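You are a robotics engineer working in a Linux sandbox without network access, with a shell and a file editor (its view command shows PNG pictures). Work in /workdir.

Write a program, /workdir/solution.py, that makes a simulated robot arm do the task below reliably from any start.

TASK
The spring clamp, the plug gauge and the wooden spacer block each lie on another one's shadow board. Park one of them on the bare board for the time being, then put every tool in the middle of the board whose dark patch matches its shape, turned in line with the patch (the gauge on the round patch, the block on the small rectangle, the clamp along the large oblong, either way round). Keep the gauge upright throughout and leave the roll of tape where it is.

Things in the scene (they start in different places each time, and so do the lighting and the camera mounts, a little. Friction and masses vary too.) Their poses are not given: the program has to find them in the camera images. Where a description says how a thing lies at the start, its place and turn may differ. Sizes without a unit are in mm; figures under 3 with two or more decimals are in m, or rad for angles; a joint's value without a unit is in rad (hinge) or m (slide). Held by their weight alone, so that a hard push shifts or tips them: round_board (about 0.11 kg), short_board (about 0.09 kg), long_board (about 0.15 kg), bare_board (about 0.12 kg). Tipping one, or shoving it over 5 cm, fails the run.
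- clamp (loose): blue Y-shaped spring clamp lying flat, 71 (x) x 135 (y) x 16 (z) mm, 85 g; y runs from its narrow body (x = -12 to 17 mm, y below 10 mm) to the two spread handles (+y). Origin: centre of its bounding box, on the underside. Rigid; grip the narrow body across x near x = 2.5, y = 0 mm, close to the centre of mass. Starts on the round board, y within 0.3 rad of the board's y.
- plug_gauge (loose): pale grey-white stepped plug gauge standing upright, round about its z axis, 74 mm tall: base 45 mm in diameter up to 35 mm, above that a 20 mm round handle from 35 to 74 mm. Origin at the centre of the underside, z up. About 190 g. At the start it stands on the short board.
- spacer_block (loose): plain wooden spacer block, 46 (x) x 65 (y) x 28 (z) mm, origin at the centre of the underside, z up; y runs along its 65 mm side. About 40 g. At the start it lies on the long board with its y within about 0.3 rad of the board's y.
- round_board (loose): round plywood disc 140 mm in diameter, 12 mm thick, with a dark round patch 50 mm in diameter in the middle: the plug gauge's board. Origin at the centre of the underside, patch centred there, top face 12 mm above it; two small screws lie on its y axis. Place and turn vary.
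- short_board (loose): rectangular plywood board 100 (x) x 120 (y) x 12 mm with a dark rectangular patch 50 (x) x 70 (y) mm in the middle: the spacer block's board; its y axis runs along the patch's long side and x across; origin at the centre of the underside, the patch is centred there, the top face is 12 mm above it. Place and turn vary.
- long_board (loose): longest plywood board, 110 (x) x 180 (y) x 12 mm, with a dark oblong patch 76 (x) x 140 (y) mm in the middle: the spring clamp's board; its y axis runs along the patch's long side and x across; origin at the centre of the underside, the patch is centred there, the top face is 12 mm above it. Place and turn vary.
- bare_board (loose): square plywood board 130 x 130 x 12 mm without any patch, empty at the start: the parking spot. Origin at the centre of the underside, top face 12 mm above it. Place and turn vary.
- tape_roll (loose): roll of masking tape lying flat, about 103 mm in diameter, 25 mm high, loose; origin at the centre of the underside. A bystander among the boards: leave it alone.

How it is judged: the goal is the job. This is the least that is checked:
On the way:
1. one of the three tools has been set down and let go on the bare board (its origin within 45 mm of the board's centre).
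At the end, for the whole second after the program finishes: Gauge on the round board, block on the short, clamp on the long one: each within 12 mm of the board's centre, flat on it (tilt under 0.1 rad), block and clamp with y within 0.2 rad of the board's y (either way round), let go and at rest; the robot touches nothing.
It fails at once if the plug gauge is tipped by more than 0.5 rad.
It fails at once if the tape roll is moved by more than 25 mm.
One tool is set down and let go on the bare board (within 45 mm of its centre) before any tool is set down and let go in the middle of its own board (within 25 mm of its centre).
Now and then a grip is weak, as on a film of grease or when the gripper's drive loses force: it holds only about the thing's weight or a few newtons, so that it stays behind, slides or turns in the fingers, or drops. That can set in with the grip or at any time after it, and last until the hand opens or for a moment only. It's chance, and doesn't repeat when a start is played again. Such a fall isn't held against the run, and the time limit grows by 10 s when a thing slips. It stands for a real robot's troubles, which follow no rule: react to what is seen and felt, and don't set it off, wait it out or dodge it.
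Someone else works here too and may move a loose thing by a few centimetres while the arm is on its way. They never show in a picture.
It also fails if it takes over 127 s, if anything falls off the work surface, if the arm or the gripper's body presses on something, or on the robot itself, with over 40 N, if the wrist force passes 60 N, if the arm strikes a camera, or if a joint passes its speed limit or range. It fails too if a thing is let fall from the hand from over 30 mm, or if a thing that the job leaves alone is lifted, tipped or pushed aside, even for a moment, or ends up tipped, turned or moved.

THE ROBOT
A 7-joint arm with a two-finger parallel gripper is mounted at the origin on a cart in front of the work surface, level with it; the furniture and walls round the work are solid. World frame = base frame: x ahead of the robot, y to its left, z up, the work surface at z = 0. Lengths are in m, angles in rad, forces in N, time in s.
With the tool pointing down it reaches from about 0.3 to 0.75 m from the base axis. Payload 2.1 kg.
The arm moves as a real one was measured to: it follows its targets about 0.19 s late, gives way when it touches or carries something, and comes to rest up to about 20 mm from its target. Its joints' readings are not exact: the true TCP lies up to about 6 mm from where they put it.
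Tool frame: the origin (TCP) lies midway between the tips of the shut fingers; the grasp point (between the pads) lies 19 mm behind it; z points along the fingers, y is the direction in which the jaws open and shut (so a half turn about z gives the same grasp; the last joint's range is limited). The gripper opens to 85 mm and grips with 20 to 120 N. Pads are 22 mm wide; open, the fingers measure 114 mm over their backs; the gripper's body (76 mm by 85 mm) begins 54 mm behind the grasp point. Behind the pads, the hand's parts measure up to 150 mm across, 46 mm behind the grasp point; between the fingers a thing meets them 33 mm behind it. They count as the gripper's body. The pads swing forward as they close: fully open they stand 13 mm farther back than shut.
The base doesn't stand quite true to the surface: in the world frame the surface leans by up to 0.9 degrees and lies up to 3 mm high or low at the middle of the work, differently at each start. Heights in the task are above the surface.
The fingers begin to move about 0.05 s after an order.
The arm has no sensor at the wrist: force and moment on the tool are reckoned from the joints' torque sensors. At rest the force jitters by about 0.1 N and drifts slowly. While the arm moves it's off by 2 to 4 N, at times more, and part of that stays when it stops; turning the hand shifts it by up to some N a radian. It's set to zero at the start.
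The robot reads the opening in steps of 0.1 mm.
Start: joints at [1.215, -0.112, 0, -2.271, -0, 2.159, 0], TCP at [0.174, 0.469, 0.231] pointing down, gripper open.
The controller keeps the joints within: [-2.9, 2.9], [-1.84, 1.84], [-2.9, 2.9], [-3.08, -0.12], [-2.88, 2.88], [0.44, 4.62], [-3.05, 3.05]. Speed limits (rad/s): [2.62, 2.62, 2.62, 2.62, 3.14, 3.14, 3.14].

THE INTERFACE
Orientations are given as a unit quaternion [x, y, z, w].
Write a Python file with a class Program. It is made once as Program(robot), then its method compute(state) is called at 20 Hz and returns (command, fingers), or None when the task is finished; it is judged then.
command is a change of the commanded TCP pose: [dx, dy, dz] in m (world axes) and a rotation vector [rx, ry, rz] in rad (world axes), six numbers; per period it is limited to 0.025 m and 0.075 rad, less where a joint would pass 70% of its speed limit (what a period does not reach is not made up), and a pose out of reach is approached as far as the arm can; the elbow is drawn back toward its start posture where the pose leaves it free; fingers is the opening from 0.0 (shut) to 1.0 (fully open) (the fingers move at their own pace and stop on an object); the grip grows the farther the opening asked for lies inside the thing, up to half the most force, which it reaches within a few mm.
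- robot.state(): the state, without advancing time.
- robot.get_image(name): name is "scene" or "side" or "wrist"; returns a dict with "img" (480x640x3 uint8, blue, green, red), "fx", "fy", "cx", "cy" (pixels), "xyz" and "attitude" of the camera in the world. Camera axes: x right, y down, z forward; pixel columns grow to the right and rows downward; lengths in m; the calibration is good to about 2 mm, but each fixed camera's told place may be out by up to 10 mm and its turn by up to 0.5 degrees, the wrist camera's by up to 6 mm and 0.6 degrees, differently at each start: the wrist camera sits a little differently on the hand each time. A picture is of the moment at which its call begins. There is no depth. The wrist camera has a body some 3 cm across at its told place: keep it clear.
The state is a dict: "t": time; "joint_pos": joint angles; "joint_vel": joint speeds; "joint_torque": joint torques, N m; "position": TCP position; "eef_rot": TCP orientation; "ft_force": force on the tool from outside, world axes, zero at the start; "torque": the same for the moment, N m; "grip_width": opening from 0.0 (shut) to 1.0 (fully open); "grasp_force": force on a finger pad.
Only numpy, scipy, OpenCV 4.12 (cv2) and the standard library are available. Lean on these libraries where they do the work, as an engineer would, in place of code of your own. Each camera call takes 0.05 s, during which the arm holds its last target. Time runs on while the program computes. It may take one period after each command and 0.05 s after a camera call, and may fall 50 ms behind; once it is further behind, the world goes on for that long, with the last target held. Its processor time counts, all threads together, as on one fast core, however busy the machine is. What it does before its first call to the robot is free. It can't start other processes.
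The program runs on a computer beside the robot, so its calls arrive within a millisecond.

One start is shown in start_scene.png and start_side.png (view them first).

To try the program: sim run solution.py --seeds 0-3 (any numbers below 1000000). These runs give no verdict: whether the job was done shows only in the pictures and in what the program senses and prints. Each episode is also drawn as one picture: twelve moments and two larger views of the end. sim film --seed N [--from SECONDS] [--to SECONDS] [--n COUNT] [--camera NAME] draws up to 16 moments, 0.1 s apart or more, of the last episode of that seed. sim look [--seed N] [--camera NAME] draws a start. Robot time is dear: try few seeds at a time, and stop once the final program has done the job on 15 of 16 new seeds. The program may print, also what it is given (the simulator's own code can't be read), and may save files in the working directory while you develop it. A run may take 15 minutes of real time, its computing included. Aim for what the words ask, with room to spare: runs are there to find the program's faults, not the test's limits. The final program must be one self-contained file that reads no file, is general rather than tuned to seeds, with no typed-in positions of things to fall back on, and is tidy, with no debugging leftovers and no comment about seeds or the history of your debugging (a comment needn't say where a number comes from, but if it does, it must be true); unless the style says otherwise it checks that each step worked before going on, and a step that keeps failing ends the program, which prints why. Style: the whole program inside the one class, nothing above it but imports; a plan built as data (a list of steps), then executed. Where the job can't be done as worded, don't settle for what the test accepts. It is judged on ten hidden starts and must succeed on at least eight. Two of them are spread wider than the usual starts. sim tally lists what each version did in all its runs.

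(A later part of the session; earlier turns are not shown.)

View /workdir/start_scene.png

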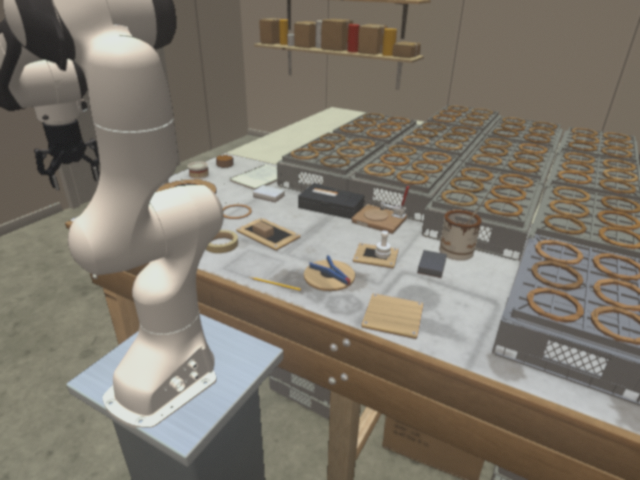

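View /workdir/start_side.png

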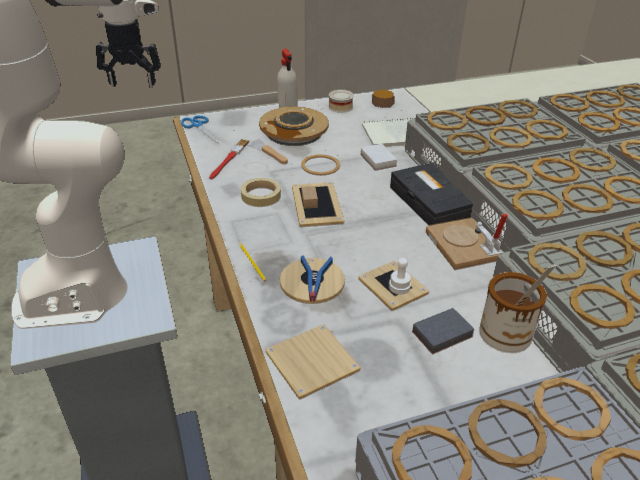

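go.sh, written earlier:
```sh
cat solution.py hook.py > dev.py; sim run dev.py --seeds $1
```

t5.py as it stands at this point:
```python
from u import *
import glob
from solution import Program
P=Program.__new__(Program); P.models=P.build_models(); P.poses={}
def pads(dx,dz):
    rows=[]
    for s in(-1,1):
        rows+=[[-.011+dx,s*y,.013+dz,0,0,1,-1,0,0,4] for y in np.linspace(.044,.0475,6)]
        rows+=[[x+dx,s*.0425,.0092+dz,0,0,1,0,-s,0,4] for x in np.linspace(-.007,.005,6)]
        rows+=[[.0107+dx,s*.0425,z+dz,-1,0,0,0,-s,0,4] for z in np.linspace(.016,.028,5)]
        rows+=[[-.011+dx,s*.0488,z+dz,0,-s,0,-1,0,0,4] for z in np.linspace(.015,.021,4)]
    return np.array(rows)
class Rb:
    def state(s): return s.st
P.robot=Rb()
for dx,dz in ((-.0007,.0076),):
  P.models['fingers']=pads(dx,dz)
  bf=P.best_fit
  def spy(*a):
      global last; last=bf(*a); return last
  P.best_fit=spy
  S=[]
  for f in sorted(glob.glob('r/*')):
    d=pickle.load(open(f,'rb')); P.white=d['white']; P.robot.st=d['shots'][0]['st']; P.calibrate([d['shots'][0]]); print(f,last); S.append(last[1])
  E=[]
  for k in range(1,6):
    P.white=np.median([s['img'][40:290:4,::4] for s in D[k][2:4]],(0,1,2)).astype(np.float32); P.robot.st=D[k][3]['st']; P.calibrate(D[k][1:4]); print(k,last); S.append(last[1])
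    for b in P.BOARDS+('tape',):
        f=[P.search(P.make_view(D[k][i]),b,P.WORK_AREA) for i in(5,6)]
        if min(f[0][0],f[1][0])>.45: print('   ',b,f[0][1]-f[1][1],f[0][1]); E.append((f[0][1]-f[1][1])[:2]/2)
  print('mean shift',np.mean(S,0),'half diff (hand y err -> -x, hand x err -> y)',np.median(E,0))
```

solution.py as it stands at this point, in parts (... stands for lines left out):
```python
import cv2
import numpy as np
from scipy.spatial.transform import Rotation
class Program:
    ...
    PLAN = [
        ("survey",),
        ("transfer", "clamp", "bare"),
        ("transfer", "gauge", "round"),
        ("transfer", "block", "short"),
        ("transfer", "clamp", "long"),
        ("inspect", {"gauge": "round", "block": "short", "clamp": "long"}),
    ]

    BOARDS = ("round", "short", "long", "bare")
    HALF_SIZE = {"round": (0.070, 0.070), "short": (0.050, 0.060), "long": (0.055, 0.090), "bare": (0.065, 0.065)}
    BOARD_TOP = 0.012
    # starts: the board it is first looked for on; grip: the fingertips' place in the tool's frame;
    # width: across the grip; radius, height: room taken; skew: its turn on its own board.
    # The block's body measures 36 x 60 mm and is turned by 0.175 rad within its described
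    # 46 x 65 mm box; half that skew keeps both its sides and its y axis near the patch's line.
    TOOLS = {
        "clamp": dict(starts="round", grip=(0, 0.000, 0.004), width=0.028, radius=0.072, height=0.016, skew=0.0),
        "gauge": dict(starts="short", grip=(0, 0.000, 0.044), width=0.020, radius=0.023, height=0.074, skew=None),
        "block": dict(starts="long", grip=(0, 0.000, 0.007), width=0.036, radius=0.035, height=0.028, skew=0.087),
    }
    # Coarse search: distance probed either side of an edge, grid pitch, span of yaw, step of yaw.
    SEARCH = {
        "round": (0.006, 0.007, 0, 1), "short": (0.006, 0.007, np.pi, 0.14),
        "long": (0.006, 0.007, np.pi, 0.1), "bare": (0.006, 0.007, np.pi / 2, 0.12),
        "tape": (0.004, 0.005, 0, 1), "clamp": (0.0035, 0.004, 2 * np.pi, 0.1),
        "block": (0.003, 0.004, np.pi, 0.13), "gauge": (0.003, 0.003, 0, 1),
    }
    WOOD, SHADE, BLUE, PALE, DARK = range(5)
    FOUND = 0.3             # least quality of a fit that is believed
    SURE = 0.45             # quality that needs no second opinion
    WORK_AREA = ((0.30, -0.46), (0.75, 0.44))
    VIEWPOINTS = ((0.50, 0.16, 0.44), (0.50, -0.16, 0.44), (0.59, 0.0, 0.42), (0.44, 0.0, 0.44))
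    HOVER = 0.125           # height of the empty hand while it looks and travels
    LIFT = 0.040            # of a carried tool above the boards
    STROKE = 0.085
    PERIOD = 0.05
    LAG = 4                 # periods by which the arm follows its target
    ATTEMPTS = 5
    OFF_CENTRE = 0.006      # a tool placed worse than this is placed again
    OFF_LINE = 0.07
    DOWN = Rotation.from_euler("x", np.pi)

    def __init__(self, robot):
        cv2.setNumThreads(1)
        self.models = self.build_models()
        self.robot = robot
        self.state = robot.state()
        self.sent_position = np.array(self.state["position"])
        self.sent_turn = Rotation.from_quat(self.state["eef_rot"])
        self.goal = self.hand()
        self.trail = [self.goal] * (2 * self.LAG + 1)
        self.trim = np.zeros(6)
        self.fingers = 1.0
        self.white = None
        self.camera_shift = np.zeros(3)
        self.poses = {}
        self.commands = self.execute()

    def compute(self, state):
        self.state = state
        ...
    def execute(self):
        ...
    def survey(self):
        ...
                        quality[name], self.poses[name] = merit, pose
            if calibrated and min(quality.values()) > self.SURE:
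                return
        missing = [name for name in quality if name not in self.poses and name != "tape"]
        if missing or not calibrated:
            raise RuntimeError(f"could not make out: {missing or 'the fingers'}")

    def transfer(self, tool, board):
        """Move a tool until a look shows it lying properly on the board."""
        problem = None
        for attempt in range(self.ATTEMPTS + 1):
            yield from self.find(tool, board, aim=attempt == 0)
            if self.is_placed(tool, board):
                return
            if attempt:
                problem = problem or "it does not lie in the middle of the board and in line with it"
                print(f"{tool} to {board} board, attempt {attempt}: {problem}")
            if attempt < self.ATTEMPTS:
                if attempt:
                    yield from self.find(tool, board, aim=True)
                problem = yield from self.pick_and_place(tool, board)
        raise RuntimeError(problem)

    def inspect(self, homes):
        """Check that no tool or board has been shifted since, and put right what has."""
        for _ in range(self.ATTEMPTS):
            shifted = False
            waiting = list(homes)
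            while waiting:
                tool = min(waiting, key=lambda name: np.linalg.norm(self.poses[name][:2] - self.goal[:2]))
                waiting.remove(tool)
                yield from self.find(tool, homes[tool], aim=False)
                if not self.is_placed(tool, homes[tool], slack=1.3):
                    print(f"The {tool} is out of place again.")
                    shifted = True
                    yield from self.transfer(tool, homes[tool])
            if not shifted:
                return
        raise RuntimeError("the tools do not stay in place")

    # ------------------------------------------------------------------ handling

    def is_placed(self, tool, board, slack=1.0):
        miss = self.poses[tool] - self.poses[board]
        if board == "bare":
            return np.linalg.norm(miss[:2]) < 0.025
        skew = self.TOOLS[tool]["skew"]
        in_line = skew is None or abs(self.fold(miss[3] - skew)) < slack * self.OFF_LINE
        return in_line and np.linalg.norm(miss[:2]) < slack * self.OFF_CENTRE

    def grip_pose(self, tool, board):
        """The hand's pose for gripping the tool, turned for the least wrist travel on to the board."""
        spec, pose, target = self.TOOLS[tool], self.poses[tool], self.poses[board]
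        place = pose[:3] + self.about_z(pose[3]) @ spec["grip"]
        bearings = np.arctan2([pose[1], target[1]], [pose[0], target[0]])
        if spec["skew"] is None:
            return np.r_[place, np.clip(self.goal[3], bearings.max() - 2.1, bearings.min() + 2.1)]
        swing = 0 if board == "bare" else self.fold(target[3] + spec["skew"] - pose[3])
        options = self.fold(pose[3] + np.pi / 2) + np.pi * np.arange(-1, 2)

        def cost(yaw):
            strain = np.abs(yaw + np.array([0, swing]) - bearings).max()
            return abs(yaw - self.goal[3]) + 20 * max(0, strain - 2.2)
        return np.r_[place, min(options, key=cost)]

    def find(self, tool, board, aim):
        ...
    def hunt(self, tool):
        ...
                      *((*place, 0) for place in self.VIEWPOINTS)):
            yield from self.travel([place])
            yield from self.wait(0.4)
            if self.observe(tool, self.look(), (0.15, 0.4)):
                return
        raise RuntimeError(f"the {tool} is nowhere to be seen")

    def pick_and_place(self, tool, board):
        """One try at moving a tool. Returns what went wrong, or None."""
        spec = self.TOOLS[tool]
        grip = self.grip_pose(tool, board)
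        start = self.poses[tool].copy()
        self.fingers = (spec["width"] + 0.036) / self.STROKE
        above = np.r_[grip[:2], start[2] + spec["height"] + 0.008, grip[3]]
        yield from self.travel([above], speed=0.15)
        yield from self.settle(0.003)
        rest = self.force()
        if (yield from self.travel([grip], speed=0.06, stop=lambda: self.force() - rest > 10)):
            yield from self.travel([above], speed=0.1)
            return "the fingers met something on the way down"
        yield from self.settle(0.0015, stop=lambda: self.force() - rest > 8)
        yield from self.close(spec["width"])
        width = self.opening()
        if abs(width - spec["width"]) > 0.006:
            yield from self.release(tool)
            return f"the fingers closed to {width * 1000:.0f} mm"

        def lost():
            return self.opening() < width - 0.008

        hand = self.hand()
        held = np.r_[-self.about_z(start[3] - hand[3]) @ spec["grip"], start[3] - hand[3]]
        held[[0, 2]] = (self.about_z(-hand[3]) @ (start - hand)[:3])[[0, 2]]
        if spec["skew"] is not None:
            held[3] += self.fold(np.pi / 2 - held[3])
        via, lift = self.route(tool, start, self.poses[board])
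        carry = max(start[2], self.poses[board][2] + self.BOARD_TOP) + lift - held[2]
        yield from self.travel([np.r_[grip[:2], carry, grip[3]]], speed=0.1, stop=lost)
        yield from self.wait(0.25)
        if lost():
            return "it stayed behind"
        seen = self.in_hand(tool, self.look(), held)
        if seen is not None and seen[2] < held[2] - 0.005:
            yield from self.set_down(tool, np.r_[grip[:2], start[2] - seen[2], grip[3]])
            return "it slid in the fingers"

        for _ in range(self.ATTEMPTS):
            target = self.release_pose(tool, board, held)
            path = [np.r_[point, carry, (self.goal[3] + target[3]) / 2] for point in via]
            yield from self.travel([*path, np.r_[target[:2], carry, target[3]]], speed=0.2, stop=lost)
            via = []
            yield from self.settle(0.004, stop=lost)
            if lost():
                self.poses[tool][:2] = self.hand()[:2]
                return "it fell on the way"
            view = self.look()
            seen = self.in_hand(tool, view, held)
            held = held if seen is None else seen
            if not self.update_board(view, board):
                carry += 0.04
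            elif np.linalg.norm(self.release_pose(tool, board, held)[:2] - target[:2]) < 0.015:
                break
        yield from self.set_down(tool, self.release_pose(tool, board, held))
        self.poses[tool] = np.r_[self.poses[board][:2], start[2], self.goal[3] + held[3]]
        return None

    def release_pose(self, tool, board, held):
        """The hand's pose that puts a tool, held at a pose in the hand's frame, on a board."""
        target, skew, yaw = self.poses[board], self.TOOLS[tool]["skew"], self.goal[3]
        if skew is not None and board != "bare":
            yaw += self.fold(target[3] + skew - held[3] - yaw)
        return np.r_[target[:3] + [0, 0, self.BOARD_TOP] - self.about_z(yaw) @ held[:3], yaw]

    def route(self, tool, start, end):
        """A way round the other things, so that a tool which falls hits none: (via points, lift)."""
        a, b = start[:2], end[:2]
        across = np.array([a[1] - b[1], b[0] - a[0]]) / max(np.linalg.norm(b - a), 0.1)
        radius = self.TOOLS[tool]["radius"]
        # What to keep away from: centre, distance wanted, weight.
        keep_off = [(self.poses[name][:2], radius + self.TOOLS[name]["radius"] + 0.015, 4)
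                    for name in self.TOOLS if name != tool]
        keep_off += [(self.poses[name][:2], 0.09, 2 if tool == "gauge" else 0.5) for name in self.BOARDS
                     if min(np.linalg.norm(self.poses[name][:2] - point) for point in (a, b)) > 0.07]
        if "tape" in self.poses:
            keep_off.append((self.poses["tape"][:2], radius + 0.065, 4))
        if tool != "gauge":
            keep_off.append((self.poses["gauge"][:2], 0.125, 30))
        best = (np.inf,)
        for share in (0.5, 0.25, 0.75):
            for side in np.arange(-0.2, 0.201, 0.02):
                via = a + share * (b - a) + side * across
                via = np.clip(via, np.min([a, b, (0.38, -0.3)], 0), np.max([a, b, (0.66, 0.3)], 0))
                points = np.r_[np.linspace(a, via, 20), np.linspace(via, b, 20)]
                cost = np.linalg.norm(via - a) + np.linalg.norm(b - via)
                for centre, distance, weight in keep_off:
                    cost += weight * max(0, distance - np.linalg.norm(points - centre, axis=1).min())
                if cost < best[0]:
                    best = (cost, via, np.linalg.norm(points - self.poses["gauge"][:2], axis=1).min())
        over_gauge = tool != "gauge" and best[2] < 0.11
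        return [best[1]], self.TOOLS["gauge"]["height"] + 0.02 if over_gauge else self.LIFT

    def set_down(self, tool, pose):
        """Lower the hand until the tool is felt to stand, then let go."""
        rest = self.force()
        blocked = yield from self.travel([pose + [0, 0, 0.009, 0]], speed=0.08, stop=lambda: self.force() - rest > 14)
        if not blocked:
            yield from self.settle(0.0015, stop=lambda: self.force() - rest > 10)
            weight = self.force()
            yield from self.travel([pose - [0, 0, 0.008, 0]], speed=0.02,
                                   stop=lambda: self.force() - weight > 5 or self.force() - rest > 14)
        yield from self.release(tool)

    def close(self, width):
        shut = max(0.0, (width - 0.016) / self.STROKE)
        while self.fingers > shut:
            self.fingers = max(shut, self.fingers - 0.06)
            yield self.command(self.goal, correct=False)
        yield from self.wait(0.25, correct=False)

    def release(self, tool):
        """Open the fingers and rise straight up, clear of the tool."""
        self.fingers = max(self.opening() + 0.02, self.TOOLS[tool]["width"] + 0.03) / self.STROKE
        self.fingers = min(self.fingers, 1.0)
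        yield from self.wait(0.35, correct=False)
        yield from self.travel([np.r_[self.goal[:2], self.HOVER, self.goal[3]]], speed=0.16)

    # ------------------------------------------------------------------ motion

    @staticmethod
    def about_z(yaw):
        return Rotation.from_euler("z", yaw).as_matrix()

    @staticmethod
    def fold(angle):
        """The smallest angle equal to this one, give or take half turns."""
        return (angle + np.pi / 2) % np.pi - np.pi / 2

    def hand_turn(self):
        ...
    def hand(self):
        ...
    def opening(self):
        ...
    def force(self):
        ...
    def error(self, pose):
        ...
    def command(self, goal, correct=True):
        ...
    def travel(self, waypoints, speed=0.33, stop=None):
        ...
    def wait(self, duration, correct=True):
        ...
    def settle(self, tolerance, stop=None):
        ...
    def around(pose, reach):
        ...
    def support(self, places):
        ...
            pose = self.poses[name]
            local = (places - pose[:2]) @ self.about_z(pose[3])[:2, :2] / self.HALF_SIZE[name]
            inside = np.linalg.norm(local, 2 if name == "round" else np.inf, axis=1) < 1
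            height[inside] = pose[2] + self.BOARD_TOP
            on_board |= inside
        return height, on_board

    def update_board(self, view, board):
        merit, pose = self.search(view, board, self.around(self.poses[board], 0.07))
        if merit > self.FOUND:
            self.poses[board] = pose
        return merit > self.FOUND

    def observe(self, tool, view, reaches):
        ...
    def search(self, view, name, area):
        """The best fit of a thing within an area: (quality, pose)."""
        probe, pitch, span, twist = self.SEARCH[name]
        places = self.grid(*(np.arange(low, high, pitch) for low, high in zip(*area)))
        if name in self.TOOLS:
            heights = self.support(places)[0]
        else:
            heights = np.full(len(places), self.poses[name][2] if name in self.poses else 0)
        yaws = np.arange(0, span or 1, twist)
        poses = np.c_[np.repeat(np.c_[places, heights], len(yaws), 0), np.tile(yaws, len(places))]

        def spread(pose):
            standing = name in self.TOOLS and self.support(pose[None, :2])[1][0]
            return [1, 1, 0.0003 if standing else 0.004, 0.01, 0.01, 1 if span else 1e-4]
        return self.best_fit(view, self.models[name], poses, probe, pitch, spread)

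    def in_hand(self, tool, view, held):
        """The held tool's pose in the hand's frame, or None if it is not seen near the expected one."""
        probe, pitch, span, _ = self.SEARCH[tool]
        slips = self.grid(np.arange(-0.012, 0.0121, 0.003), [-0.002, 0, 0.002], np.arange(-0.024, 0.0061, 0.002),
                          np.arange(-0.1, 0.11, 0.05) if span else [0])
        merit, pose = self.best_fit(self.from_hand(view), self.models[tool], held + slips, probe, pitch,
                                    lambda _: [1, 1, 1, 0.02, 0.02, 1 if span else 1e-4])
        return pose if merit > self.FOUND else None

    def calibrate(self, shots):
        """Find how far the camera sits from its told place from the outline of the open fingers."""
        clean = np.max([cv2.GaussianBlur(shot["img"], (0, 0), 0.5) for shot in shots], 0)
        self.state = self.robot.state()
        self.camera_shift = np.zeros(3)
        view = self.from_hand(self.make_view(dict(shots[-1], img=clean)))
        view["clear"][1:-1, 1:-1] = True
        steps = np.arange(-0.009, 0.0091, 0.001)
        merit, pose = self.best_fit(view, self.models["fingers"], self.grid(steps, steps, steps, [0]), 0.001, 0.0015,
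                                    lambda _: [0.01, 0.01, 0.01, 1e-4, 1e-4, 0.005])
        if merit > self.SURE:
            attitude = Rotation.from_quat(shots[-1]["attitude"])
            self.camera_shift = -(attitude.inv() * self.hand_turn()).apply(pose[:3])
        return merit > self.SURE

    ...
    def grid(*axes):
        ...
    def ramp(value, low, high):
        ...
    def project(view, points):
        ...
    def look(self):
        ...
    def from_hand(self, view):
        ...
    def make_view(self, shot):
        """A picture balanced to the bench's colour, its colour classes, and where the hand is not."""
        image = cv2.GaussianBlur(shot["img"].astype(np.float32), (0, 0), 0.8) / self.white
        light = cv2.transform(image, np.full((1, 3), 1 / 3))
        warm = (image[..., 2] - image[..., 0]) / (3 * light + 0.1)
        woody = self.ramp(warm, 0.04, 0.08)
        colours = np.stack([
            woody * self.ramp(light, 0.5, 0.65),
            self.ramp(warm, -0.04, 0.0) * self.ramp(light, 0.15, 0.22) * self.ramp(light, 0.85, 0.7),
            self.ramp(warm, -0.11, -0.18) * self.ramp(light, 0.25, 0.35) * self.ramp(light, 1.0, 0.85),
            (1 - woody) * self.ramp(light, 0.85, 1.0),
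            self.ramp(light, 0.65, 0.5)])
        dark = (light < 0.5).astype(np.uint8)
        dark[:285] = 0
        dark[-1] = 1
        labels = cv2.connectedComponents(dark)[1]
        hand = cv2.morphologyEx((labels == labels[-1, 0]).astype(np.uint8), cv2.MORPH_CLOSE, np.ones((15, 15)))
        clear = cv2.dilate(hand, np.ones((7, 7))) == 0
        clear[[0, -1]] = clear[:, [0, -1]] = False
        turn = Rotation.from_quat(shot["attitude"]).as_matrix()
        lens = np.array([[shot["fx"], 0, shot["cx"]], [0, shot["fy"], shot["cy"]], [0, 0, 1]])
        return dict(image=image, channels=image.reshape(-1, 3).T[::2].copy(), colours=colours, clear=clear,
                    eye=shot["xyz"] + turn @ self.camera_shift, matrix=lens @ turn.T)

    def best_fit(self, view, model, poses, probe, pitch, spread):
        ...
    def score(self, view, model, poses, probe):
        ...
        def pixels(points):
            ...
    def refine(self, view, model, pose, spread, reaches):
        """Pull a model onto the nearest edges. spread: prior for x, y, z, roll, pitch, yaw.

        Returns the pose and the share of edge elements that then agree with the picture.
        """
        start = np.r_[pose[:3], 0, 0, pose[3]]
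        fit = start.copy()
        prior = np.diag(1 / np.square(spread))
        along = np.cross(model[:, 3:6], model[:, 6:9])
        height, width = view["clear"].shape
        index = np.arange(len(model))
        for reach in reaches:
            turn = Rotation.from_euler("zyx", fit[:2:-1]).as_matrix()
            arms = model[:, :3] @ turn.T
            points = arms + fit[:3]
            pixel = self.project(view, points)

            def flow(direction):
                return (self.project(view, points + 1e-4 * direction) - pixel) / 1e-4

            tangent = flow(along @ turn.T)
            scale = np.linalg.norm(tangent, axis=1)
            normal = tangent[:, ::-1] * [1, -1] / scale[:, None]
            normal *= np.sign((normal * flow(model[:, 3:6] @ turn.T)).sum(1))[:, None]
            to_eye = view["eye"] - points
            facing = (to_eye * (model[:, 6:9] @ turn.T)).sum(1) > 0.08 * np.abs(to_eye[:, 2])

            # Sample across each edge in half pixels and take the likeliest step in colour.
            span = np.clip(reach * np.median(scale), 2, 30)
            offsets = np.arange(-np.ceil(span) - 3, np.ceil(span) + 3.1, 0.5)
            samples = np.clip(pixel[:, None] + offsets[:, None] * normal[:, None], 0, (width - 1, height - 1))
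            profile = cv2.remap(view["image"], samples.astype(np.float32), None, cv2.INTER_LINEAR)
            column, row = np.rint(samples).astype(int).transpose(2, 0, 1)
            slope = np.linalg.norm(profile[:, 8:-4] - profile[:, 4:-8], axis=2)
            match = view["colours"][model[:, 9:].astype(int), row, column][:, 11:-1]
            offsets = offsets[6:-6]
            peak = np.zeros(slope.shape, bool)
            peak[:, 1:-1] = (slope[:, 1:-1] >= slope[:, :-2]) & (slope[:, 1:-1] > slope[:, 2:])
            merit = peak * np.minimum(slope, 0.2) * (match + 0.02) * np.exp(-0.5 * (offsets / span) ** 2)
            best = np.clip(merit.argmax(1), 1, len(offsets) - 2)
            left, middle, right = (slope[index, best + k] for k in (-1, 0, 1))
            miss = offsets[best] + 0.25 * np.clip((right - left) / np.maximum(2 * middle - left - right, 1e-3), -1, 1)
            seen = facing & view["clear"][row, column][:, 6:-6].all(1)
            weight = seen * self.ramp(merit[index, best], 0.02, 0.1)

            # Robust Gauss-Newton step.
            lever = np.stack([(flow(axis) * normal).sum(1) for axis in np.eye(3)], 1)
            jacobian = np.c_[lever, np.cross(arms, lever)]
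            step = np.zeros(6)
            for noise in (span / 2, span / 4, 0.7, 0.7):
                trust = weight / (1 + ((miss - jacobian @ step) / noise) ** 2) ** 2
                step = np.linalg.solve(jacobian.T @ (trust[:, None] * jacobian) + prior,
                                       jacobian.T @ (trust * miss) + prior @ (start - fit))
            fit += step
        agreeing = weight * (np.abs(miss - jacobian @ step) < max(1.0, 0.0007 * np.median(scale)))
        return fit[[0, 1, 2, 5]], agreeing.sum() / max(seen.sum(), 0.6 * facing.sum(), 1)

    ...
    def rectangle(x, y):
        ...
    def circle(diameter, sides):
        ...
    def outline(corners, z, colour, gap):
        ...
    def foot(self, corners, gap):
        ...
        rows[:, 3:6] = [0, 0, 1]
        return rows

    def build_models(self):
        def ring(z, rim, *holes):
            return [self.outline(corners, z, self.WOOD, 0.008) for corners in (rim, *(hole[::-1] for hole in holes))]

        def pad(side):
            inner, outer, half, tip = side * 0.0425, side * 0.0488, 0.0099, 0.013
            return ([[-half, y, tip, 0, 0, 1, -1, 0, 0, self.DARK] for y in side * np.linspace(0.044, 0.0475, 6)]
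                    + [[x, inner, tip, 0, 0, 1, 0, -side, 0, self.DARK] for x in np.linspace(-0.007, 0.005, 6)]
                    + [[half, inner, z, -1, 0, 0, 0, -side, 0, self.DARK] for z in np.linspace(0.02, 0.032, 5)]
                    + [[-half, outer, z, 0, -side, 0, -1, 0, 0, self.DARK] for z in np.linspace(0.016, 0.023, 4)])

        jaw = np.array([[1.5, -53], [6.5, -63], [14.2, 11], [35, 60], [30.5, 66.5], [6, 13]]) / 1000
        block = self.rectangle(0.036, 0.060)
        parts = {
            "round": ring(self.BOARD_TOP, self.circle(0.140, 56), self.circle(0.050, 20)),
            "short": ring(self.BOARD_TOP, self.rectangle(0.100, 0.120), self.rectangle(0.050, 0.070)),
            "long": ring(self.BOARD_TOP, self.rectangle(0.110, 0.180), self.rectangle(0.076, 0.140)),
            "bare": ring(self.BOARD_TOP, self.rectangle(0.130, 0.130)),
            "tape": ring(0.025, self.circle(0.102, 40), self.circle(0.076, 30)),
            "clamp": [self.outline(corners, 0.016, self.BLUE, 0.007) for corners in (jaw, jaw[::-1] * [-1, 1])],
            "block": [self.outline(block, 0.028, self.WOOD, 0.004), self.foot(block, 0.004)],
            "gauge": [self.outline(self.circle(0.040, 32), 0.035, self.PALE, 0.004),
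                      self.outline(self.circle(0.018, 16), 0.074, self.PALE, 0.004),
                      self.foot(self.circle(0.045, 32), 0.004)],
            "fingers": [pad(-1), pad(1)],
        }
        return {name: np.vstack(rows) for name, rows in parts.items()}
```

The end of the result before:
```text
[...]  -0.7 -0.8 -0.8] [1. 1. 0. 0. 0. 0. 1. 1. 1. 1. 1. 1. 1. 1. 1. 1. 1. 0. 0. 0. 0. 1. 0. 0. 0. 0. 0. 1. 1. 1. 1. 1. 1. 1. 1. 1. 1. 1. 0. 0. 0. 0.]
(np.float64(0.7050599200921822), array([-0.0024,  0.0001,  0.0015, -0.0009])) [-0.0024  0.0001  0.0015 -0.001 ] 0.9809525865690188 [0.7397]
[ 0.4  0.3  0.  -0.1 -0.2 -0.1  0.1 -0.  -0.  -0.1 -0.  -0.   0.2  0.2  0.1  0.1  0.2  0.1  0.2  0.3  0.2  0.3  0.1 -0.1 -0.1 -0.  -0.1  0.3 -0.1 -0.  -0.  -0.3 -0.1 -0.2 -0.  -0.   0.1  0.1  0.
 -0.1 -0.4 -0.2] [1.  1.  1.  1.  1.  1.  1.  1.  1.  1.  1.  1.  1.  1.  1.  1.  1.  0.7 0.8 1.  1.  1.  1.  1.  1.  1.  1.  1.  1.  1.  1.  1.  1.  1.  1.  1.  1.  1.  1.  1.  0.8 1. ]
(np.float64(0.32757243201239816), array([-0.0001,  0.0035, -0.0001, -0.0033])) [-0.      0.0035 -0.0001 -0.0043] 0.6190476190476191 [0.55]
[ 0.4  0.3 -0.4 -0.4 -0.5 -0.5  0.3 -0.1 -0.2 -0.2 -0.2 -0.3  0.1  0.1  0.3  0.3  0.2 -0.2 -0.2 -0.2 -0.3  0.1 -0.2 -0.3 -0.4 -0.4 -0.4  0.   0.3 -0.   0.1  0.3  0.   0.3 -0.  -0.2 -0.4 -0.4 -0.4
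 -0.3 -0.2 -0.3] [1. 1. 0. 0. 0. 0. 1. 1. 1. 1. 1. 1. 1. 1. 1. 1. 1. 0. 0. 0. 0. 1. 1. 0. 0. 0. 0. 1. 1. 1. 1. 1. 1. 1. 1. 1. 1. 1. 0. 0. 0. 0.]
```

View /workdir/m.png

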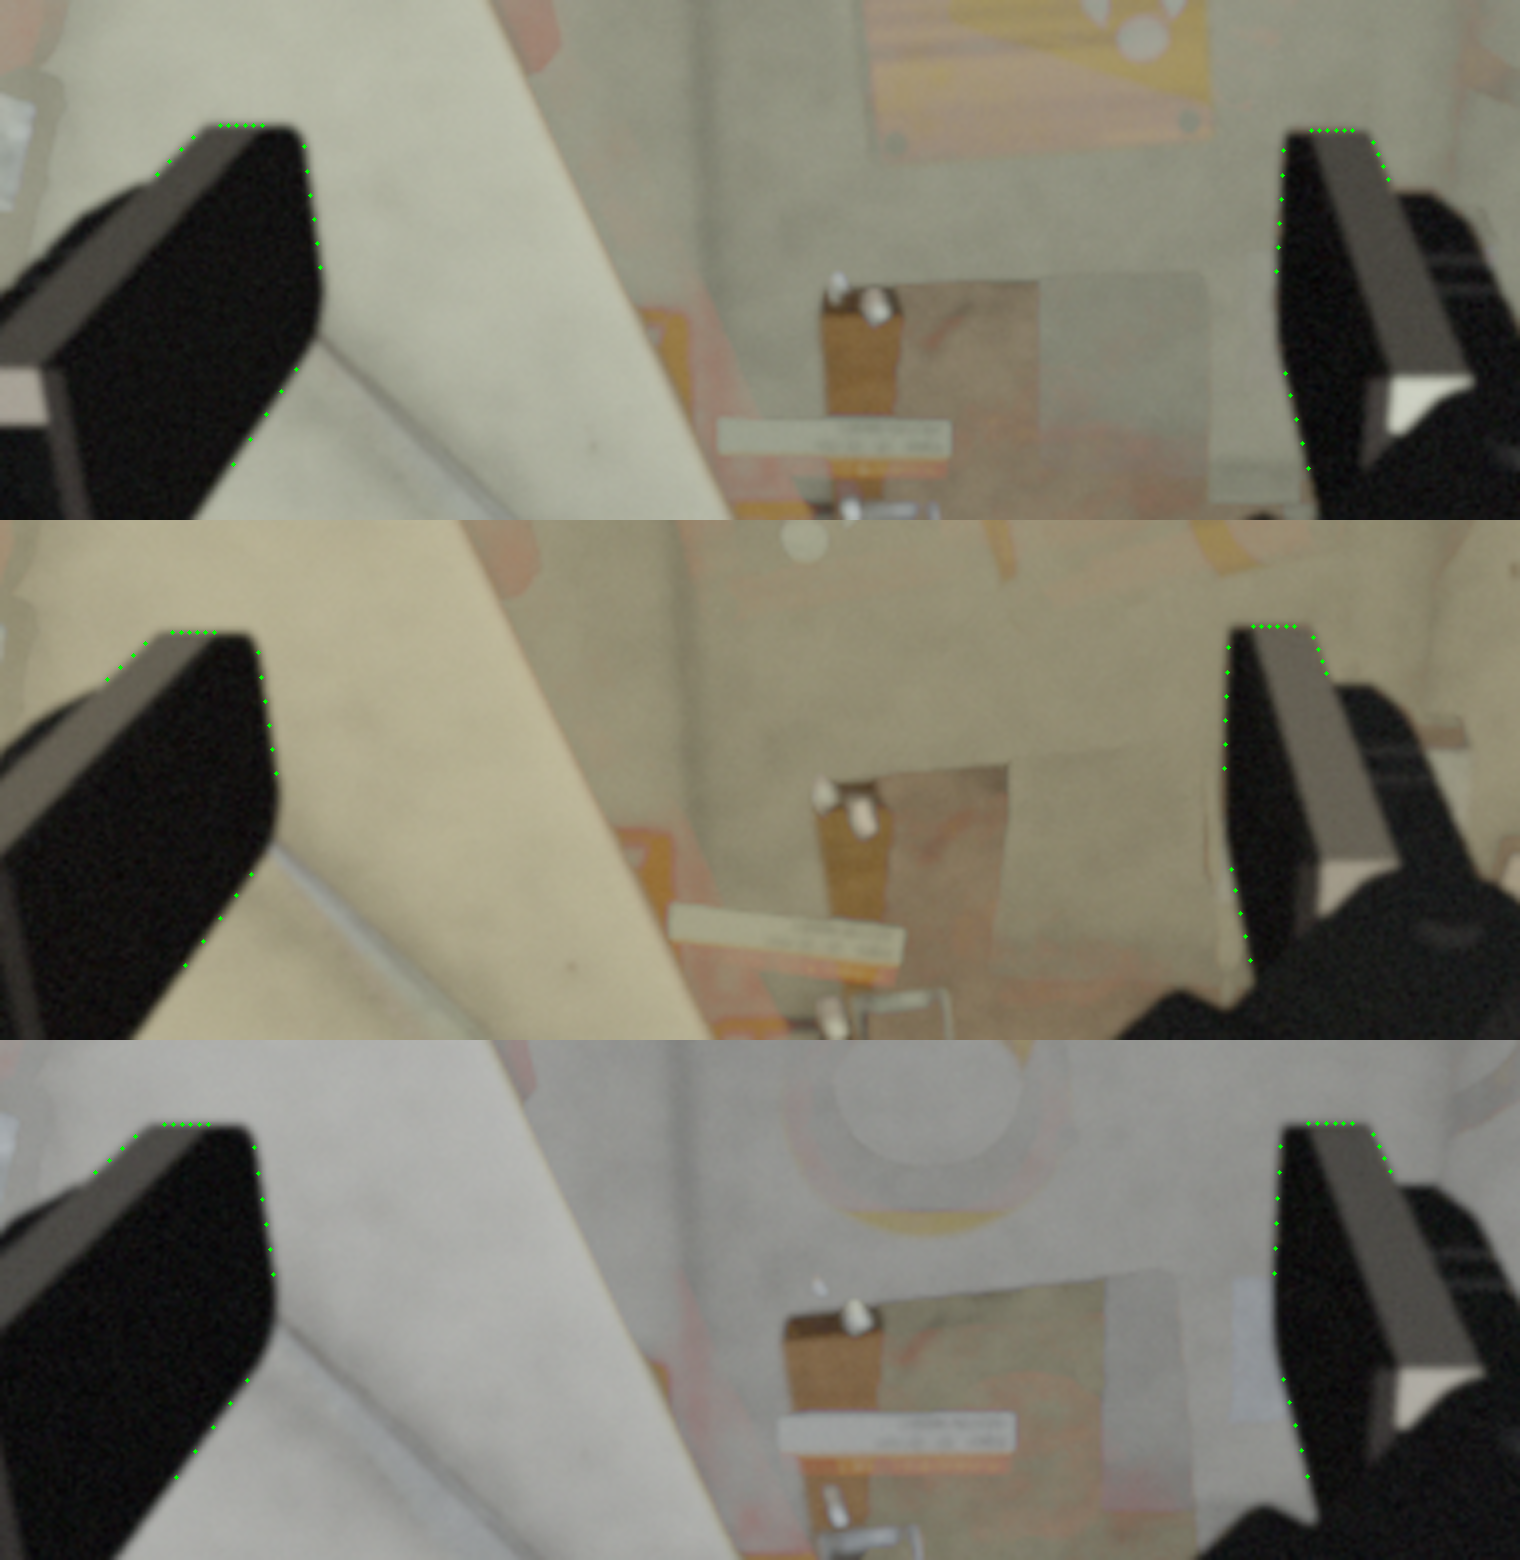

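```bash
cd /workdir; python3 - <<'E'
s=open('solution.py').read()
a=s.index("        def pad(side):"); b=s.index("        jaw = ")
s=s[:a]+'''        def pad(side):
            """The outline of an open finger's pad in the hand's frame, as measured from pictures and touch."""
            inner, outer, near, far = side * 0.0425, side * 0.0488, -0.0117, 0.0100
            rows = ([[near, y, 0.0206, 0, 0, 1, -1, 0, 0] for y in side * np.linspace(0.044, 0.0475, 6)]
                    + [[x, inner, 0.0168, 0, side, 0, 0, 0, 1] for x in np.linspace(-0.008, 0.004, 6)]
                    + [[far, inner, z, 0, side, 0, -1, 0, 0] for z in np.linspace(0.024, 0.035, 5)]
                    + [[near, outer, z, 0, -side, 0, -1, 0, 0] for z in np.linspace(0.023, 0.028, 4)])
            return np.c_[rows, np.full(len(rows), self.DARK)]

'''+s[b:]
s=s.replace("self.ramp(light, 0.65, 0.5)])","self.ramp(light, 0.95, 0.8)])").replace("self.circle(0.140, 56)","self.circle(0.139, 56)").replace("0.01, 1e-4, 1e-4, 0.005]","0.01, 1e-4, 1e-4, 0.01]")
open('solution.py','w').write(s)
E
sed 's/^        agreeing = weight/        self.dbg=(miss - jacobian @ step,weight,pixel,view,seen,np.median(scale))\n        agreeing = weight/' solution.py > sd.py
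cat > t7.py <<'E'
exec(open('t5.py').read().split('for dx,dz')[0].replace('from solution','from sd'))
bf=P.best_fit
def spy(*a):
    global last,A; A=a; last=bf(*a); return last
P.best_fit=spy; C=[]; G=[]
def ortho2(v,pose,z,n,res):
    Rz=P.about_z(pose[3]); A=np.c_[Rz[:,0]*res,-Rz[:,1]*res,pose[:3]+[0,0,z]+Rz@[-n,n,0]-v['eye']]; N=int(2*n/res)
    return cv2.warpPerspective(v['image'],v['matrix']@A,(N,N),flags=cv2.INTER_CUBIC|cv2.WARP_INVERSE_MAP)
for f in sorted(glob.glob('r/*')):
    d=pickle.load(open(f,'rb')); P.white=d['white']; P.robot.st=d['shots'][0]['st']; P.calibrate([d['shots'][0]]); print(last)
    P.poses={}
    for j,n,q,p,e,m in d['fits']:
        if n=='fingers' or q<.3 or abs(p[0])<.1: continue
        P.poses[n]=p
        if e[2]<.3 and n in P.BOARDS:
            v=P.make_view(d['shots'][j]); P.update_board(v,n); print(' ',n,last[0].round(2),P.poses[n][2]-p[2])
            if n=='round': print('    ',P.dbg[0][:56][P.dbg[1][:56]>.5].mean(),P.dbg[0][56:][P.dbg[1][56:]>.5].mean())
            for t,L in(('clamp',C),('gauge',G)):
                q,pp=P.search(v,t,P.around(P.poses[n],.04))
                if q>.4: L.append((v,pp))
print(len(C),len(G))
I=np.mean([ortho2(v,p,.016,.075,.000125) for v,p in C],0); I=np.clip((I+I[:,::-1])/2*200,0,255).astype(np.uint8)
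for i in range(0,1200,40):
    for j in range(0,1200,40): cv2.circle(I,(i,j),1 if (i-600)%80 or (j-600)%80 else 2,(0,255,0),-1)
cv2.imwrite('m.png',I[:,250:950])
from scipy.optimize import minimize
def gm(x): return np.vstack([P.outline(P.circle(x[0],32),x[1],P.PALE,.004),P.outline(P.circle(x[2],16),x[3],P.PALE,.004),P.foot(P.circle(.045,32),.004)])
for d1 in(.040,.041,.042):
  for z1 in (.033,.035,.037):
    for d2 in(.017,.018,.019):
        m=gm([d1,z1,d2,.074]); print(d1,z1,d2,np.array([P.refine(v,m,p,[1,1,.0003,.01,.01,1e-4],(.004,.002,.0015,.0015))[1] for v,p in G]).round(2))
E
python3 t7.py
```

View /workdir/m.png

```text
(np.float64(1.0), array([ 0.0041,  0.0014, -0.0034, -0.0068]))
  round 0.75 0.005541781150976023
     -0.46278176438209884 -0.6948596515797767
  bare 0.76 0.003721122195617607
  bare 0.71 0.003691715363714686
  bare 0.83 0.0038583590519471736
  short 0.88 0.0036402202222523996
  round 0.65 0.005380676625296425
     -0.11751612750905348 -0.06058633860521635
  round 0.81 0.005555613709128076
     -0.04635182578414834 0.1871359002395383
  long 0.82 0.0037665380278264523
  short 0.48 0.0037955352688695313
  short 0.83 0.003768102213471073
  bare 0.85 0.003782923865806435
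  long 0.51 0.0037670416958366865
  long 0.89 0.003816945056971793
  long 0.86 0.0038077121830352397
  round 0.72 0.004738764037705313
     -0.2622415554950292 0.05849860537470486
  short 0.83 0.0037577316284088725
(np.float64(0.9518944876534599), array([ 0.0031, -0.0032, -0.005 ,  0.0061]))
(np.float64(1.0), array([-0.0024,  0.0001,  0.0015, -0.0009]))
  bare 0.94 0.0037564274131756175
  round 0.74 0.005499491487509069
     -0.003519587997369845 -0.30971479023157716
(np.float64(1.0), array([-0.0001,  0.0035, -0.0002, -0.0042]))
  bare 0.99 0.003708894312361103
  round 0.58 0.005483971121880812
     -0.5966393004806 -0.09526475366122245
(np.float64(1.0), array([ 0.0045,  0.0022, -0.0047, -0.0054]))
  bare 0.97 0.003653755929872786
  round 0.79 0.005521857471938084
     0.015341932128404623 -0.23769862738484723
8 3
0.04 0.033 0.017 [0.56 0.67 0.59]
0.04 0.033 0.018 [0.63 0.78 0.61]
0.04 0.033 0.019 [0.53 0.64 0.69]
0.04 0.035 0.017 [0.54 0.59 0.62]
0.04 0.035 0.018 [0.64 0.57 0.67]
0.04 0.035 0.019 [0.54 0.57 0.62]
0.04 0.037 0.017 [0.44 0.6  0.58]
0.04 0.037 0.018 [0.53 0.52 0.54]
0.04 0.037 0.019 [0.41 0.52 0.56]
0.041 0.033 0.017 [0.66 0.61 0.63]
0.041 0.033 0.018 [0.75 0.69 0.58]
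0.041 0.033 0.019 [0.63 0.54 0.53]
0.041 0.035 0.017 [0.46 0.54 0.5 ]
0.041 0.035 0.018 [0.56 0.64 0.58]
0.041 0.035 0.019 [0.54 0.58 0.58]
0.041 0.037 0.017 [0.37 0.45 0.54]
0.041 0.037 0.018 [0.49 0.4  0.51]
0.041 0.037 0.019 [0.44 0.41 0.48]
0.042 0.033 0.017 [0.56 0.55 0.39]
0.042 0.033 0.018 [0.68 0.55 0.42]
0.042 0.033 0.019 [0.56 0.34 0.44]
0.042 0.035 0.017 [0.49 0.51 0.46]
0.042 0.035 0.018 [0.59 0.54 0.41]
0.042 0.035 0.019 [0.54 0.48 0.47]
0.042 0.037 0.017 [0.39 0.43 0.42]
0.042 0.037 0.018 [0.49 0.51 0.45]
0.042 0.037 0.019 [0.42 0.4  0.45]
```

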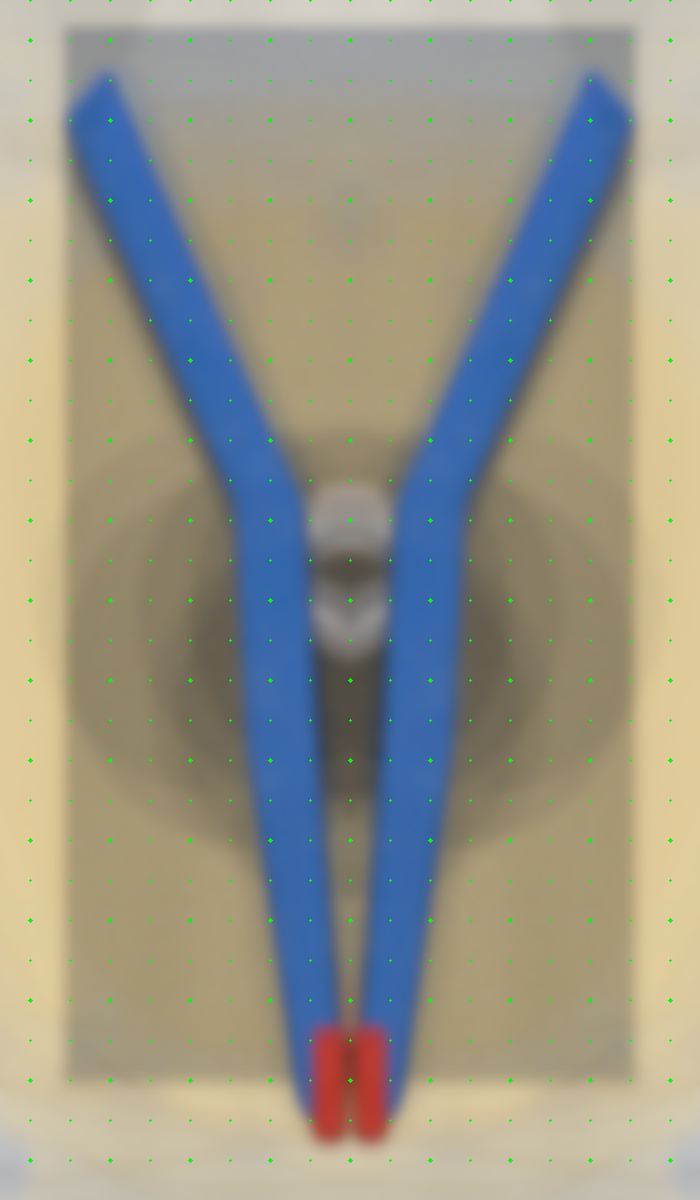

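```bash
cd /workdir; python3 - <<'E'
s=open('solution.py').read()
def rep(a,b):
    global s
    assert s.count(a)==1,a
    s=s.replace(a,b)
def between(a,b,new):
    global s
    i=s.index(a); j=s.index(b,i); s=s[:i]+new+s[j:]
rep("[[1.5, -53], [6.5, -63], [14.2, 11], [35, 60], [30.5, 66.5], [6, 13]]","[[1.7, -52], [6.5, -61], [13, -16], [14.3, 12.7], [35.4, 60.7], [30.2, 67.2], [6.2, 14.7]]")
rep("self.circle(0.040, 32), 0.035","self.circle(0.0405, 32), 0.033")
between("    # starts: the board","    # Coarse search",'''    # starts: the board it is first looked for on; grip: the fingertips' height above its underside;
    # width: across the grip; radius, height: the room it takes; skew: its turn on its own board.
    # The block's body measures 36 x 60 mm and is turned by 0.175 rad within its described
    # 46 x 65 mm box; half that skew keeps both its sides and its y axis near the patch's line.
    TOOLS = {
        "clamp": dict(starts="round", grip=0.004, width=0.028, radius=0.072, height=0.016, skew=0.0),
        "gauge": dict(starts="short", grip=0.043, width=0.019, radius=0.023, height=0.074, skew=None),
        "block": dict(starts="long", grip=0.006, width=0.035, radius=0.035, height=0.028, skew=0.087),
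    }
''')
rep('''    OFF_LINE = 0.07
''','''    OFF_LINE = 0.07
    LATE = 108              # s; after this there is no time to polish a placement
    FIRM = 25               # N on a pad; less is a weak grip
''')
rep("        self.poses = {}\n","        self.poses = {}\n        self.held = None\n        self.held_width = 0.0\n        self.doubted = False\n")
between("    def transfer(","    def inspect(",'''    def transfer(self, tool, board):
        """Move a tool until a look shows it lying properly on the board."""
        problem = None
        for attempt in range(1, self.ATTEMPTS + 1):
            yield from self.find(tool, board, aim=True)
            problem = (yield from self.pick(tool, board)) or (yield from self.carry(tool, board))
            if not problem:
                yield from self.find(tool, board, aim=False)
                if self.is_placed(tool, board):
                    return
                problem = "it does not lie in the middle of the board and in line with it"
            print(f"{tool} to {board} board, attempt {attempt}: {problem}")
        raise RuntimeError(problem)

''')
rep('''            while waiting:
''','''            while waiting:
                if self.state["t"] > self.LATE + 10:
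                    print(f"No time left for a second look at: {waiting}")
                    return
''')
rep('''        skew = self.TOOLS[tool]["skew"]
        in_line''','''        if self.state["t"] > self.LATE:
            slack = 1.5
        skew = self.TOOLS[tool]["skew"]
        in_line''')
rep('''        place = pose[:3] + self.about_z(pose[3]) @ spec["grip"]
''','''        place = pose[:3] + [0, 0, spec["grip"]]
''')
between("    def pick_and_place(","    def release_pose(",'''    def pick(self, tool, board):
        """Grip a tool from the hover above it. Returns what went wrong, or None."""
        spec, pose = self.TOOLS[tool], self.poses[tool]
        grip = self.grip_pose(tool, board)
        gap = spec["width"] + (0.032 if self.lies_on_board(tool, pose) else 0.020)
        fingertips = self.grid([-0.011, 0.011], [-gap / 2 - 0.008, gap / 2 + 0.008]) @ self.about_z(grip[3])[:2, :2].T
        grip[2] = max(grip[2], self.support(grip[:2] + fingertips)[0].max() + 0.002)
        above = np.r_[grip[:2], pose[2] + spec["height"] + 0.012, grip[3]]
        yield from self.travel([above], speed=0.15)
        self.fingers = gap / self.STROKE
        view = self.look()
        merit, seen = self.search(view, tool, self.around(pose, 0.04))
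        moved = np.linalg.norm((seen - pose)[:2]) > 0.007 or abs(self.fold(seen[3] - pose[3])) > 0.15
        self.doubted = moved if merit > self.FOUND else not self.doubted
        if self.doubted:
            return "it is no longer where it was"
        yield from self.settle(0.003)
        rest = self.force()
        blocked = yield from self.travel([grip], speed=0.06, stop=lambda: self.force() - rest > 10)
        if not blocked:
            yield from self.settle(0.0025, stop=lambda: self.force() - rest > 8)
        if self.hand()[2] > grip[2] + 0.006:
            yield from self.release(tool)
            return "the fingers met something on the way down"
        for _ in range(3):
            yield from self.move_fingers(spec["width"] - 0.016)
            if self.state["grasp_force"] > self.FIRM or abs(self.opening() - spec["width"]) > 0.005:
                break
            print(f"The grip on the {tool} is weak; gripping again.")
            yield from self.move_fingers(gap)
        else:
            yield from self.release(tool)
            return "the grip stays weak"
        self.held_width = self.opening()
        if abs(self.held_width - spec["width"]) > 0.005:
            yield from self.release(tool)
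            return f"the fingers closed to {self.held_width * 1000:.0f} mm"
        # Closing centres the tool between the pads and squares it to them.
        hand = self.hand()
        along, _, below = (pose - hand)[:3] @ self.about_z(hand[3])
        turn = pose[3] - hand[3]
        self.held = np.array([along, 0, below, turn + self.fold(np.pi / 2 - turn)])
        return None

    def lost(self):
        return self.opening() < self.held_width - 0.008

    def carry(self, tool, board):
        """Lift the gripped tool and set it down on a board. Returns what went wrong, or None."""
        def trouble():
            return self.lost() or tool == "gauge" and self.state["grasp_force"] < self.FIRM

        start, grip = self.poses[tool].copy(), self.goal
        via, lift = self.route(tool, start, self.poses[board])
        height = max(start[2], self.poses[board][2] + self.BOARD_TOP) + lift - self.held[2]
        yield from self.travel([np.r_[grip[:2], height, grip[3]]], speed=0.1, stop=trouble)
        yield from self.wait(0.2)
        if self.lost():
            return "it stayed behind"
        if self.check_hold(tool, self.look()) > 0.005 or trouble():
            yield from self.set_down(tool, np.r_[grip[:2], start[2] - self.held[2], grip[3]])
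            return "the grip gave way on lifting"

        for _ in range(self.ATTEMPTS):
            target = self.release_pose(tool, board)
            path = [np.r_[point, height, (self.goal[3] + target[3]) / 2] for point in via]
            via = []
            yield from self.travel([*path, np.r_[target[:2], height, target[3]]],
                                   speed=0.16 if tool == "gauge" else 0.2, stop=trouble)
            yield from self.settle(0.005, stop=trouble)
            if self.lost():
                self.poses[tool][:2] = self.hand()[:2]
                return "it fell on the way"
            if trouble() and np.linalg.norm((self.goal - target)[:2]) > 0.02:
                yield from self.put_aside(tool)
                return "the grip gave way while carrying"
            view = self.look()
            self.check_hold(tool, view)
            if not self.update_board(view, board):
                height = min(height + 0.03, self.HOVER + 0.03)
            elif trouble() or np.linalg.norm((self.release_pose(tool, board) - target)[:2]) < 0.015:
                break
        yield from self.set_down(tool, self.release_pose(tool, board))
        return None

    def put_aside(self, tool):
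        """Set the held tool down on the nearest level, free spot."""
        radius = self.TOOLS[tool]["radius"]
        steps = np.arange(-0.12, 0.121, 0.01)
        spots = np.clip(self.hand()[:2] + self.grid(steps, steps), (0.35, -0.38), (0.68, 0.30))
        heights = np.array([self.support(spots + offset)[0] for offset in self.circle(2 * radius + 0.02, 8)])
        free = np.ptp(heights, axis=0) < 0.006
        for name in self.poses.keys() - {tool, *self.BOARDS}:
            free &= np.linalg.norm(spots - self.poses[name][:2], axis=1) > radius + 0.08
        best = np.argmin(np.linalg.norm(spots - self.hand()[:2], axis=1) + ~free)
        pose = np.r_[spots[best], heights[:, best].mean() - self.held[2], self.goal[3]]
        yield from self.travel([np.r_[pose[:2], self.goal[2:]]], speed=0.16, stop=self.lost)
        yield from self.set_down(tool, pose)

''')
rep("def release_pose(self, tool, board, held):\n        \"\"\"The hand's pose that puts a tool, held at a pose in the hand's frame, on a board.","def release_pose(self, tool, board):\n        \"\"\"The hand's pose that puts the held tool in the middle of a board.")
rep("skew - held[3] - yaw","skew - self.held[3] - yaw"); rep("self.about_z(yaw) @ held[:3]","self.about_z(yaw) @ self.held[:3]")
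rep('[:2], 0.125, 30))','[:2], radius + 0.075, 20))'); rep("best[2] < 0.11","best[2] < radius + 0.06")
between("    def set_down(","    # ------------------------------------------------------------------ motion",'''    def set_down(self, tool, pose):
        """Lower the hand until the tool is felt to stand, then let go."""
        rest = self.force()

        def blocked():
            return self.lost() or self.force() - rest > 14

        if not (yield from self.travel([pose + [0, 0, 0.007, 0]], speed=0.08, stop=blocked)):
            yield from self.settle(0.003, stop=blocked)
            hanging = self.force()
            yield from self.travel([pose - [0, 0, 0.006, 0]], speed=0.02,
                                   stop=lambda: blocked() or self.force() - hanging > 5)
        self.poses[tool] = np.r_[self.hand()[:3] + self.held[:3] * [0, 0, 1], self.goal[3] + self.held[3]]
        if not self.lost():
            yield from self.release(tool)

    def move_fingers(self, width):
        """Open or shut the fingers gently, with the arm held still."""
        wanted = np.clip(width / self.STROKE, 0, 1)
        while self.fingers != wanted:
            self.fingers = np.clip(wanted, self.fingers - 0.06, self.fingers + 0.2)
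            yield self.command(self.goal, correct=False)
        yield from self.wait(0.25, correct=False)

    def release(self, tool):
        """Stop pressing, open the fingers and rise straight up, clear of the tool."""
        self.goal = np.r_[self.goal[:2], self.hand()[2], self.goal[3]]
        yield from self.move_fingers(max(self.opening(), self.TOOLS[tool]["width"] + 0.03))
        yield from self.travel([np.r_[self.goal[:2], self.HOVER, self.goal[3]]], speed=0.16)

''')
rep('''    def update_board(''','''    def lies_on_board(self, tool, pose):
        """Whether a board bears the tool along its length."""
        reach = 0.5 * self.TOOLS[tool]["radius"] * self.about_z(pose[3])[:2, 1]
        return self.support(pose[:2] + np.array([-reach, reach]))[1].all()

    def update_board(''')
between("        def spread(pose):","        return self.best_fit(view, self.models[name]",'''        def spread(pose):
            if name not in self.TOOLS:
                height, tilt = 0.004, 0.01
            else:
                height, tilt = (0.0003, 0.01) if self.lies_on_board(name, pose) else (0.005, 0.1)
            return [1, 1, height, tilt, tilt, 1 if span else 1e-4]
''')
between("    def in_hand(","    def calibrate(",'''    def check_hold(self, tool, view):
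        """Measure the held tool's pose in the hand's frame. Returns how far it is seen to have slid."""
        probe, pitch, span, _ = self.SEARCH[tool]
        slips = self.grid(np.arange(-0.012, 0.0121, 0.003), [-0.002, 0, 0.002], np.arange(-0.024, 0.0061, 0.002),
                          np.arange(-0.1, 0.11, 0.05) if span else [0])
        merit, pose = self.best_fit(self.from_hand(view), self.models[tool], self.held + slips, probe, pitch,
                                    lambda _: [1, 1, 1, 0.02, 0.02, 1 if span else 1e-4])
        if merit < self.FOUND:
            return 0.0
        slid, self.held = self.held[2] - pose[2], pose
        return slid

''')
open('solution.py','w').write(s)
s=open('hook.py').read()
between("    def in_hand(","    def is_placed",'''    def check_hold(s,t,v):
        h=s.held.copy(); r=super().check_hold(t,v); s.say('hold',t,'change',s.held-h,'w',s.opening(),'f',s.state['grasp_force']); return r
''')
between("    def close(","    def set_down",'''    def pick(s,t,b):
        r=yield from super().pick(t,b); s.say('picked',t,r,s.held,s.error(s.goal),'F',s.force()); return r
''')
open('hook.py','w').write(s)
E
sh go.sh 10-13 | grep -v drawn
```

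```text
seed 10: ran (60.8 s, 1.35 s of it while the program computed)
  peaks (forces smoothed over 0.04 s; joint_speed as a share of its limit): {'wrist_N': 7.29, 'joint_speed': 0.5}
  printed:
    All tools are on their own boards after 59.5 s.
    log 1799218994659563937
     17.45 RESULT clamp bare True 2.7 mm -0.577 rad
     31.75 RESULT gauge round True 1.4 mm -0.000 rad
     43.70 RESULT block short True 3.3 mm 0.085 rad
     55.95 RESULT clamp long True 1.6 mm -0.009 rad
     56.05 RESULT clamp long True 1.6 mm -0.009 rad
     57.50 RESULT block short True 4.4 mm 0.094 rad
     59.45 RESULT gauge round True 1.0 mm 0.000 rad
seed 11: ran (62.62 s, 1.22 s of it while the program computed)
  peaks (forces smoothed over 0.04 s; joint_speed as a share of its limit): {'wrist_N': 6.29, 'joint_speed': 0.41}
  printed:
    All tools are on their own boards after 61.3 s.
    log 1799219004152094186
     17.27 RESULT clamp bare True 2.9 mm -0.599 rad
     29.97 RESULT gauge round True 4.4 mm -0.000 rad
     43.42 RESULT block short True 1.6 mm 0.087 rad
     58.67 RESULT clamp long True 0.9 mm 0.000 rad
     58.77 RESULT clamp long True 0.9 mm 0.001 rad
     60.02 RESULT gauge round True 4.7 mm -0.000 rad
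     61.27 RESULT block short True 2.0 mm 0.092 rad
seed 12: ran (59.57 s, 1.22 s of it while the program computed)
  peaks (forces smoothed over 0.04 s; joint_speed as a share of its limit): {'wrist_N': 9.6, 'joint_speed': 0.48}
  printed:
    All tools are on their own boards after 58.2 s.
    log 1799218990840715150
     17.97 RESULT clamp bare True 2.9 mm 0.061 rad
     31.22 RESULT gauge round True 3.1 mm -0.000 rad
     43.27 RESULT block short True 3.1 mm 0.094 rad
     54.92 RESULT clamp long True 1.9 mm -0.000 rad
     55.02 RESULT clamp long True 1.8 mm -0.002 rad
     56.87 RESULT block short True 3.2 mm 0.086 rad
     58.22 RESULT gauge round True 3.3 mm -0.000 rad
seed 13: ran (59.33 s, 1.28 s of it while the program computed)
  peaks (forces smoothed over 0.04 s; joint_speed as a share of its limit): {'wrist_N': 6.15, 'joint_speed': 0.44}; upsets: ['bare_board was moved 32 mm at 6.7 s']
  printed:
    The grip on the gauge is weak; gripping again.
    All tools are on their own boards after 58.0 s.
    log 1799218993515687534
     17.88 RESULT clamp bare True 1.7 mm -1.362 rad
     29.93 RESULT gauge round True 3.6 mm -0.000 rad
     41.78 RESULT block short True 1.5 mm 0.078 rad
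     55.28 RESULT clamp long True 3.2 mm -0.014 rad
     55.38 RESULT clamp long True 3.2 mm -0.014 rad
     56.68 RESULT block short True 1.6 mm 0.084 rad
     57.98 RESULT gauge round True 3.6 mm 0.000 rad
4 run
```

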